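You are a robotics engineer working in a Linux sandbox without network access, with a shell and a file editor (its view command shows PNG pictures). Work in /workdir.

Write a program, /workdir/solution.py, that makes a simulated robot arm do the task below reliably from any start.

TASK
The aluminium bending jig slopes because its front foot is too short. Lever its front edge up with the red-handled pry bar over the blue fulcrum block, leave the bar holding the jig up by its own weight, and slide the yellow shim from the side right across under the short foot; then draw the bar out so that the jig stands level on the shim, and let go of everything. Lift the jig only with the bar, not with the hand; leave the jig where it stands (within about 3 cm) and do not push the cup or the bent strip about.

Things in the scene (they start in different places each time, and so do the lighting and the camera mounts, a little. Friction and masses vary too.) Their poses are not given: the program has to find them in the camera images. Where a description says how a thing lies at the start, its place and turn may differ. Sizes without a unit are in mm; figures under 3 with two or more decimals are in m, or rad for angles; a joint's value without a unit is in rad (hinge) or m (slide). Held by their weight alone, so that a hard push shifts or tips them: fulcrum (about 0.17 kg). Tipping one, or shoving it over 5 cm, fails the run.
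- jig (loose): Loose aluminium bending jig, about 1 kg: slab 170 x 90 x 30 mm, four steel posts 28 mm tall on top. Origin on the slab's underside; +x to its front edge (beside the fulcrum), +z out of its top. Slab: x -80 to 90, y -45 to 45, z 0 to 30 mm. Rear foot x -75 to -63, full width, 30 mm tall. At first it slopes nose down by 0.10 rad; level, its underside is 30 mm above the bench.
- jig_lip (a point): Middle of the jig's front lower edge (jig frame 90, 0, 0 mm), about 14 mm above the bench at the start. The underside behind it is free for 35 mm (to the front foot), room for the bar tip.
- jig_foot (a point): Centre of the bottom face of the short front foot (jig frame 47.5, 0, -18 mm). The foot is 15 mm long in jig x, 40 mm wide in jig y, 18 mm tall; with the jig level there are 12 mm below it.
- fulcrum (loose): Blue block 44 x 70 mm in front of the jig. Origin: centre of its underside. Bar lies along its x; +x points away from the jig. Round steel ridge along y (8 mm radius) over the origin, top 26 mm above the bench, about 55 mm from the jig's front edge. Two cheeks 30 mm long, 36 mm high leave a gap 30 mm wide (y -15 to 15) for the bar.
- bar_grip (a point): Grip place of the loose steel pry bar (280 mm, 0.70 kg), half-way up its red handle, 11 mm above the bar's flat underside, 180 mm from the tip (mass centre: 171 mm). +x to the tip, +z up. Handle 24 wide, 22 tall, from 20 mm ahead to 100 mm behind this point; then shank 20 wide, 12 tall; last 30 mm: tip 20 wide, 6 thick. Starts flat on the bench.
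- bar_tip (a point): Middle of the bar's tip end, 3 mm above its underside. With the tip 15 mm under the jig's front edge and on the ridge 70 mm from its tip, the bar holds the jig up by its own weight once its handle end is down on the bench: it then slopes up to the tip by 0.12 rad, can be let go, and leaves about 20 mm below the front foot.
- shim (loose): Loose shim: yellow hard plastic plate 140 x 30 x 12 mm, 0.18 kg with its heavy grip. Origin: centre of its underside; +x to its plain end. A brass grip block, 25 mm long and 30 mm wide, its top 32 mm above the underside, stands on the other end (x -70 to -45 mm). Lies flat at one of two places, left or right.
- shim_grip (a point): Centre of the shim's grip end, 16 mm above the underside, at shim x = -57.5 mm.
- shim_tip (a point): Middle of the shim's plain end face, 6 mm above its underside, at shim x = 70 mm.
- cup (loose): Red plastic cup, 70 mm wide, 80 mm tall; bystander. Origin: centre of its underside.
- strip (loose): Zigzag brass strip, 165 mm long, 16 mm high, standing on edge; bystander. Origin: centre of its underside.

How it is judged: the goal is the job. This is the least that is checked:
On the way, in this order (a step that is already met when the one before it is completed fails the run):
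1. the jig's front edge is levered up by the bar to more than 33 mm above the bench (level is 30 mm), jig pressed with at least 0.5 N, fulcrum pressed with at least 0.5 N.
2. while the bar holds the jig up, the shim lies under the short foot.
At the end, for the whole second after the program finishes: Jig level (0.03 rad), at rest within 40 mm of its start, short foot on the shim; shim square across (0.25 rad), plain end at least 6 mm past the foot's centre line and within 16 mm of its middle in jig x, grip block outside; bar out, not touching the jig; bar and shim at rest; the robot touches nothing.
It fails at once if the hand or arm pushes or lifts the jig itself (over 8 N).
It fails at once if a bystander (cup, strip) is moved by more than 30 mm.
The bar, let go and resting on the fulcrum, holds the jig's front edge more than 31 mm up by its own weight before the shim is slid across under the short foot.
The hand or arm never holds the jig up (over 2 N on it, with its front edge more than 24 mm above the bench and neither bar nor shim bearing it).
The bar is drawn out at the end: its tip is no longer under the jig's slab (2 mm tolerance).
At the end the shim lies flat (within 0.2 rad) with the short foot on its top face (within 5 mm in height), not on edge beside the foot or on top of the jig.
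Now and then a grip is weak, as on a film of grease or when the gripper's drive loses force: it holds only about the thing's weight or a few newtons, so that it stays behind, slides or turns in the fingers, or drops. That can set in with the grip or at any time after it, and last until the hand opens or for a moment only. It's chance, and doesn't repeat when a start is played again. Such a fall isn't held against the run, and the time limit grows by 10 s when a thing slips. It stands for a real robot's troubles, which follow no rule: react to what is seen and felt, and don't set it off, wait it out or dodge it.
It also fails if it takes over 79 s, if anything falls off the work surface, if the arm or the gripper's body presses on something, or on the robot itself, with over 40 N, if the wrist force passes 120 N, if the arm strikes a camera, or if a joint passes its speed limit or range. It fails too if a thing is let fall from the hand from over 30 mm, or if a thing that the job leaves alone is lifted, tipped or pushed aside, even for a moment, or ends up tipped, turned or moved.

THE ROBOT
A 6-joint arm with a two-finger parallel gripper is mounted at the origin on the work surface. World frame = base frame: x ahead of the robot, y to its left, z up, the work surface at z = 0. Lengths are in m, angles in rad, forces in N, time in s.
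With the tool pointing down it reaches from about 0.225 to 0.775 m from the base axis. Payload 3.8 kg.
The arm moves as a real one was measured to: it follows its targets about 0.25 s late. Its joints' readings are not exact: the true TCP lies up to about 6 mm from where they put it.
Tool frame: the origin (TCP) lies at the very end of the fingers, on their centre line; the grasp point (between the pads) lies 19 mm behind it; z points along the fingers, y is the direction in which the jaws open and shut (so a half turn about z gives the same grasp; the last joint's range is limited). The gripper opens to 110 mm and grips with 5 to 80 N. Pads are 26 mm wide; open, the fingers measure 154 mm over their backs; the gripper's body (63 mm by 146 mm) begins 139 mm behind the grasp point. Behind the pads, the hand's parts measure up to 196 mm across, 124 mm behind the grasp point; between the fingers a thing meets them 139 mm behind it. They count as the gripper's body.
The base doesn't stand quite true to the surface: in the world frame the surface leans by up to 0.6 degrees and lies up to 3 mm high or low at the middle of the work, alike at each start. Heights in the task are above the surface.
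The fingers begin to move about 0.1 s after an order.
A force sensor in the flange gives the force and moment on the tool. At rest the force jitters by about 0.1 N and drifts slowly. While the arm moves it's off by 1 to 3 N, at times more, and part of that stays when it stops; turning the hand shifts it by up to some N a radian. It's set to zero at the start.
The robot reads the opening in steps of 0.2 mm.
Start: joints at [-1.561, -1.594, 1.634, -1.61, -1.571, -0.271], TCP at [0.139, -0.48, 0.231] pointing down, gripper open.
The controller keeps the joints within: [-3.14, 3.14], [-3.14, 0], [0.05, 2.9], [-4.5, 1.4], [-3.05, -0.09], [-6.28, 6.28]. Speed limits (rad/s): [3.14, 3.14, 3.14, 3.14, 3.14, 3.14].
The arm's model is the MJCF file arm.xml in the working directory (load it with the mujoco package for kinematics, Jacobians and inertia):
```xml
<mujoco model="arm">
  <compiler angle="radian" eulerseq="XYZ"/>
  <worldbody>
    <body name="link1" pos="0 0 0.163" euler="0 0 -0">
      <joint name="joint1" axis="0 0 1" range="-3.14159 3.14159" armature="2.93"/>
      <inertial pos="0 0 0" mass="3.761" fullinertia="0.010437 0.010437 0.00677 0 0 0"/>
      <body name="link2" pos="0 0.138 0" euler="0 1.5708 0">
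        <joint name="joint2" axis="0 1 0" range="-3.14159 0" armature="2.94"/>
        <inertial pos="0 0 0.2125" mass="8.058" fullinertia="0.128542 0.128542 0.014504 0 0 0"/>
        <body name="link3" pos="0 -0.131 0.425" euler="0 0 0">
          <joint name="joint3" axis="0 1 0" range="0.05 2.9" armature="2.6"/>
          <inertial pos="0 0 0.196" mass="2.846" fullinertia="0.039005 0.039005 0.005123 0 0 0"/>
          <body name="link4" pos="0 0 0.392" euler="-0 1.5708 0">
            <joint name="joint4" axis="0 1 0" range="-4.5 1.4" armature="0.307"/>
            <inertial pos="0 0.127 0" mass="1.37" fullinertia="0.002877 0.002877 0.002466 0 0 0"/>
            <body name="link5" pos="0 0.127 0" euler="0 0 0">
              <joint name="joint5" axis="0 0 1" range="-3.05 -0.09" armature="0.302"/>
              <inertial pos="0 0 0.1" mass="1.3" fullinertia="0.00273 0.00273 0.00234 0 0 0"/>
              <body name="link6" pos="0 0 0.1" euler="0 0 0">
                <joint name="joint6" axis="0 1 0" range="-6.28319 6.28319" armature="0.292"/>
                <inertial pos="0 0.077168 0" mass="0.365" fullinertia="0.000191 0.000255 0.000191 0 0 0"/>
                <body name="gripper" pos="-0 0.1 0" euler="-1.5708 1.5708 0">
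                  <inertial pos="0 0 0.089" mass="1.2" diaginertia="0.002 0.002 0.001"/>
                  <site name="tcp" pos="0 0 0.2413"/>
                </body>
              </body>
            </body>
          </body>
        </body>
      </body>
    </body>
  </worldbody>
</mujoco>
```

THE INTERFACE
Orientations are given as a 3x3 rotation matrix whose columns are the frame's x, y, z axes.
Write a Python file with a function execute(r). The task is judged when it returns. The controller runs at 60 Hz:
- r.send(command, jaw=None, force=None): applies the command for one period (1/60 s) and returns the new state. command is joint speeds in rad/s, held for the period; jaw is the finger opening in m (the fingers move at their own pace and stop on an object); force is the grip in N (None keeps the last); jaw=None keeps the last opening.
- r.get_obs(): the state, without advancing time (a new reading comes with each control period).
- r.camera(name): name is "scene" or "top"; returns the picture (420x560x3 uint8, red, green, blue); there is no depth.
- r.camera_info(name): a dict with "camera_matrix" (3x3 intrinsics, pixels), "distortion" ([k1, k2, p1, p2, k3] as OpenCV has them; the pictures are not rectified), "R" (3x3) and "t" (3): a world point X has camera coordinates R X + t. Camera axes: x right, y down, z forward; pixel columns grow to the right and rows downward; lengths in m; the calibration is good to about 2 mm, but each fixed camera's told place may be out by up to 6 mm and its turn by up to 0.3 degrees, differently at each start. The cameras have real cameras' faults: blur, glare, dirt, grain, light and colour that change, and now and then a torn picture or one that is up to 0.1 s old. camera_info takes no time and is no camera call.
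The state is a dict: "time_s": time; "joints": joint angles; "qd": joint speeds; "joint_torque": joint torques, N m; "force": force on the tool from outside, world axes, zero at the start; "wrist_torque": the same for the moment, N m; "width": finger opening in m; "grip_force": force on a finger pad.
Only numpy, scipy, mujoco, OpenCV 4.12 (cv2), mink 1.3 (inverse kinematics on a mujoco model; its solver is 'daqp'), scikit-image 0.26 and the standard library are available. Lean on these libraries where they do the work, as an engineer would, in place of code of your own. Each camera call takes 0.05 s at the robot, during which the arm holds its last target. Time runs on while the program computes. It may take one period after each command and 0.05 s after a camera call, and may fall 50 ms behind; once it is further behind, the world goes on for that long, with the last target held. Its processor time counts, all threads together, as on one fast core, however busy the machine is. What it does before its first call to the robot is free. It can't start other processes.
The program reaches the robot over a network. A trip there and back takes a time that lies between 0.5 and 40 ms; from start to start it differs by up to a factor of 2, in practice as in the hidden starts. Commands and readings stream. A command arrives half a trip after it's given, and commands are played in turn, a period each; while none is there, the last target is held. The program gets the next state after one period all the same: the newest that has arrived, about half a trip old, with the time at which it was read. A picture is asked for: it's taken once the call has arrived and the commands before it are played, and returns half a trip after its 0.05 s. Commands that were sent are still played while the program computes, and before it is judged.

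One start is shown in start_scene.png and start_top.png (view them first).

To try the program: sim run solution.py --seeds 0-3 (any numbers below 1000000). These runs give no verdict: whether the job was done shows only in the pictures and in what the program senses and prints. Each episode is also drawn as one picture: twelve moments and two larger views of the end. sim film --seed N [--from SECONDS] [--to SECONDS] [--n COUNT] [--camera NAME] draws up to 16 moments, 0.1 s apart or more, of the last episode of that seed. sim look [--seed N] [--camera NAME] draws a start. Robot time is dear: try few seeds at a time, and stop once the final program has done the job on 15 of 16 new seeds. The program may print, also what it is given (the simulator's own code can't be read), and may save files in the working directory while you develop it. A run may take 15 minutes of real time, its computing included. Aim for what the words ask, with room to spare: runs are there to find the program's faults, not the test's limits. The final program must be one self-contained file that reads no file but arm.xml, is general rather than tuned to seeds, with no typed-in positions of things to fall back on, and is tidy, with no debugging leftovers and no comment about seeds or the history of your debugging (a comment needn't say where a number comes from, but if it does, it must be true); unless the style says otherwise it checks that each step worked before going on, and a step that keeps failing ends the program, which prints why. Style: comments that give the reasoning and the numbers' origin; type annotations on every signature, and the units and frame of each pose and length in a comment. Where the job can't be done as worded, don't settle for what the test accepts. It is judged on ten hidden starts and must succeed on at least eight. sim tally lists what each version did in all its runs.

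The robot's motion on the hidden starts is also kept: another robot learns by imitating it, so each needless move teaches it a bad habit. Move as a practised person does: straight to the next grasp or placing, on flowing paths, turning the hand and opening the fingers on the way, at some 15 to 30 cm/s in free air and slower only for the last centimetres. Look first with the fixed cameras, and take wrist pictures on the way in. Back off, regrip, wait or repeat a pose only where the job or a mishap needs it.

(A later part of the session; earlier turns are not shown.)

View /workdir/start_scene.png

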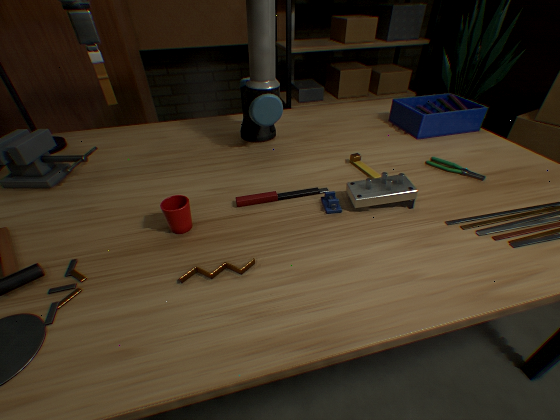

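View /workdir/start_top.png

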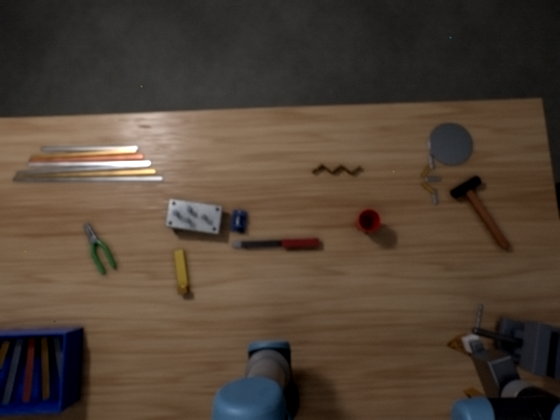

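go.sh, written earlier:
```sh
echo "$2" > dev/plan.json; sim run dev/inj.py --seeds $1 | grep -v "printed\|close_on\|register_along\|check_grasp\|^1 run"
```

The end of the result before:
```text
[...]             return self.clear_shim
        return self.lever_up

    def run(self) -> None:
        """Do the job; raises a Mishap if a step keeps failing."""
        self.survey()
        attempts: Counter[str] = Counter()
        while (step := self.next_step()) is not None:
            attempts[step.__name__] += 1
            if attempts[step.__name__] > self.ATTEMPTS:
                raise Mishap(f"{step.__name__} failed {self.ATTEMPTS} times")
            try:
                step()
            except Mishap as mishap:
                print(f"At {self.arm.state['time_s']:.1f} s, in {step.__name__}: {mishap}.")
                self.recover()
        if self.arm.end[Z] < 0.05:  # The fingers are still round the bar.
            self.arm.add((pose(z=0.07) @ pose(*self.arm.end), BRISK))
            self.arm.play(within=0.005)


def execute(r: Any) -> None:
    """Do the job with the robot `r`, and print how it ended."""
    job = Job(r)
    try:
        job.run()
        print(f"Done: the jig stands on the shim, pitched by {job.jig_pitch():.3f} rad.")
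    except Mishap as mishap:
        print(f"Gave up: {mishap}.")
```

```bash
cd /workdir && sh dev/go.sh 15 '[[3,1.4,"drop",0.6],[4,2.2,"drop",0.6]]'; sh dev/go.sh 16 '[[1,3.7,"drop",0.6]]'
```

```text
seed 15: ran (34.14 s, 2.23 s of it while the program computed)
  peaks (forces smoothed over 0.04 s; joint_speed as a share of its limit): {'wrist_N': 12.88, 'joint_speed': 0.57}
        fit bar 2 d [-0.3 -0.8  0.  -0.  -0. ] pitch -0.000 share 0.99 cpu 0.07
        fit bar 1 d [ 2.   0.5  0.9 -0.   6.3] pitch 0.548 share 0.97 cpu 0.09
      6.4- 11.0 pry high -0.127 end [ 603.8   14.7   13.2 1368.1 -125.5] w 0.0214
     11.0- 11.3 let_go [ 603.8   14.7   13.2 1368.1 -125.5]
        fit jig 2 d [ -1.2   1.4   5.9  -4.5 -87.8] pitch -0.088 share 1.00 cpu 0.23
        fit bar 2 d [-2.1  1.4  0.3 -8.  -0. ] pitch -0.127 share 0.97 cpu 0.17
     17.5- 17.9 let_go [ 605.7  221.8    1.3 -201.1   -0.5]
        fit shim 2 d [-0.   1.5  0.   0.  -0. ] pitch -0.000 share 1.00 cpu 0.04
       >>> inject [3, 1.4, 'drop', 0.6] at 21.8
    At 22.6 s, in draw_bar: the bar slipped out of the fingers.
     22.6- 23.0 let_go [ 598.5  -11.5   63.  1368.3  218.4]
        fit jig 2 d [ -1.6   0.1   6.2   0.1 -92. ] pitch -0.092 share 1.00 cpu 0.18
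        fit fulcrum 2 d [ 0.5 -1.4  0.  31.5 -0. ] pitch -0.000 share 0.98 cpu 0.02
        fit bar 2 d [32.   1.3 -4.1 -4.2 -0. ] pitch -0.127 share 0.99 cpu 0.08
       >>> inject [4, 2.2, 'drop', 0.6] at 27.2
    At 28.0 s, in draw_bar: the bar slipped out of the fingers.
     28.0- 28.4 let_go [ 580.6 -109.9   56.3 1363.5    4.2]
        fit jig 2 d [ -1.   -0.4   1.5   3.5 -21.7] pitch -0.022 share 1.00 cpu 0.19
        fit fulcrum 2 d [ -1.4   1.9   0.  -24.7  -0. ] pitch -0.000 share 0.98 cpu 0.05
        fit bar 2 d [-145.9   -0.     6.1  -94.2  126.1] pitch -0.000 share 0.00 cpu 0.22
        fit jig 2 d [ 1.4  0.  -3.4  0.4 48.3] pitch -0.022 share 1.00 cpu 0.23
        fit fulcrum 2 d [ 0.5  0.3  0.  11.1 -0. ] pitch -0.000 share 0.96 cpu 0.06
        fit shim 2 d [31.7 -0.1  0.   0.  -0. ] pitch -0.000 share 1.00 cpu 0.06
        fit bar 2 d [  3.9  -5.5 -15.6 -43.2 131.8] pitch -0.118 share 1.00 cpu 0.30
     28.7- 32.8 resurvey 
    Done: the jig stands on the shim, pitched by -0.022 rad.
    saved r_e04648
seed 15 drawn, picture: /workdir/pics/film_78_15.png
seed 16: ran (29.67 s, 1.55 s of it while the program computed)
  peaks (forces smoothed over 0.04 s; joint_speed as a share of its limit): {'wrist_N': 10.55, 'joint_speed': 0.57}
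        fit bar 2 d [ 0.5 -2.   0.  -0.  -0. ] pitch -0.000 share 0.96 cpu 0.11
        fit bar 1 d [ 4.   0.3 -1.2 -0.   6.1] pitch 0.559 share 0.93 cpu 0.09
       >>> inject [1, 3.7, 'drop', 0.6] at 7.7
    At 8.4 s, in lever_up: the bar slipped out of the fingers.
      8.4-  8.8 let_go [ 673.  -118.9  111.7 1482.2  557.4]
        fit jig 2 d [ -9.1   0.7   6.1   3.4 -89.9] pitch -0.090 share 1.00 cpu 0.28
        fit fulcrum 2 d [ -0.1  -0.6   0.  -11.2  -0. ] pitch -0.000 share 0.95 cpu 0.04
        fit bar 2 d [  44.3 -143.9    0.  -212.7   -0. ] pitch -0.000 share 1.00 cpu 0.28
        fit jig 2 d [ -0.8   0.4   1.4  -3.7 -20.2] pitch -0.090 share 1.00 cpu 0.16
        fit fulcrum 2 d [ 0.3  0.4  0.   6.  -0. ] pitch -0.000 share 0.94 cpu 0.04
        fit shim 2 d [30.5  0.2  0.  -5.6 -0. ] pitch -0.000 share 1.00 cpu 0.05
        fit bar 2 d [  5.9  -2.7 -14.   16.7 117.9] pitch -0.132 share 1.00 cpu 0.21
      9.2- 13.4 resurvey 
     20.1- 20.4 let_go [657.1 111.8   0.3 -47.2  -0.4]
        fit shim 2 d [-6.4 -1.3  0.  -0.  -0. ] pitch -0.000 share 1.00 cpu 0.06
     26.9- 27.2 let_go [ 665.1 -226.9    3.1 1482.9   -0.2]
        fit jig 2 d [ -0.6  -0.5   0.8   3.  -11.9] pitch -0.012 share 1.00 cpu 0.17
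    Done: the jig stands on the shim, pitched by -0.012 rad.
    saved r_78b423
seed 16 drawn, picture: /workdir/pics/film_79_16.png
```

View /workdir/pics/film_78_15.png

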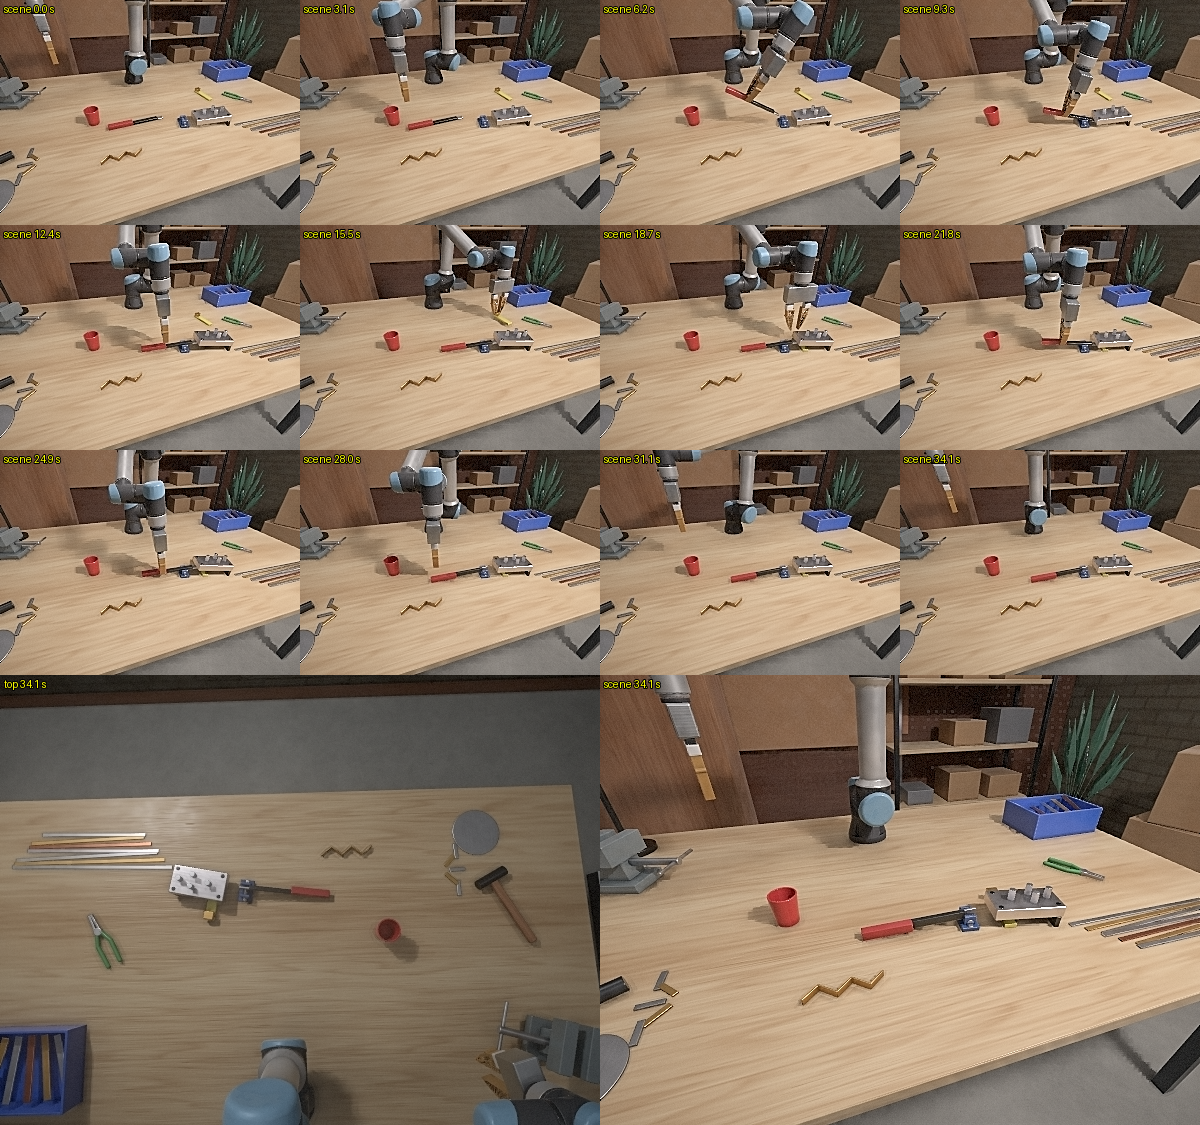

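```bash
cd /workdir && sim run solution.py --seeds 100-103; sim tally | tail -2
```

```text
seed 100: ran (27.33 s, 0.89 s of it while the program computed)
  peaks (forces smoothed over 0.04 s; joint_speed as a share of its limit): {'wrist_N': 9.78, 'joint_speed': 0.55}
  printed:
    Done: the jig stands on the shim, pitched by 0.005 rad.
seed 101: ran (27.47 s, 0.87 s of it while the program computed)
  peaks (forces smoothed over 0.04 s; joint_speed as a share of its limit): {'wrist_N': 12.84, 'joint_speed': 0.54}
  printed:
    Done: the jig stands on the shim, pitched by -0.015 rad.
seed 102: ran (27.42 s, 0.83 s of it while the program computed)
  peaks (forces smoothed over 0.04 s; joint_speed as a share of its limit): {'wrist_N': 12.66, 'joint_speed': 0.57}
  printed:
    Done: the jig stands on the shim, pitched by -0.009 rad.
seed 103: ran (28.59 s, 0.98 s of it while the program computed)
  peaks (forces smoothed over 0.04 s; joint_speed as a share of its limit): {'wrist_N': 14.92, 'joint_speed': 0.58}
  printed:
    Done: the jig stands on the shim, pitched by 0.004 rad.
seed 100 drawn, picture: /workdir/pics/film_83_100.png
seed 101 drawn, picture: /workdir/pics/film_83_101.png
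seed 102 drawn, picture: /workdir/pics/film_83_102.png
seed 103 drawn, picture: /workdir/pics/film_83_103.png
4 run
version 9, dev/inj.py: 8 runs, on seeds 0,10-13,15-16; peak wrist force 47 N, highest fall 78 mm, largest shift of a thing to be left alone 19 mm
version 10, solution.py as it stands: 4 runs, on seeds 100-103; peak wrist force 15 N, highest fall 0 mm, largest shift of a thing to be left alone 16 mm
```

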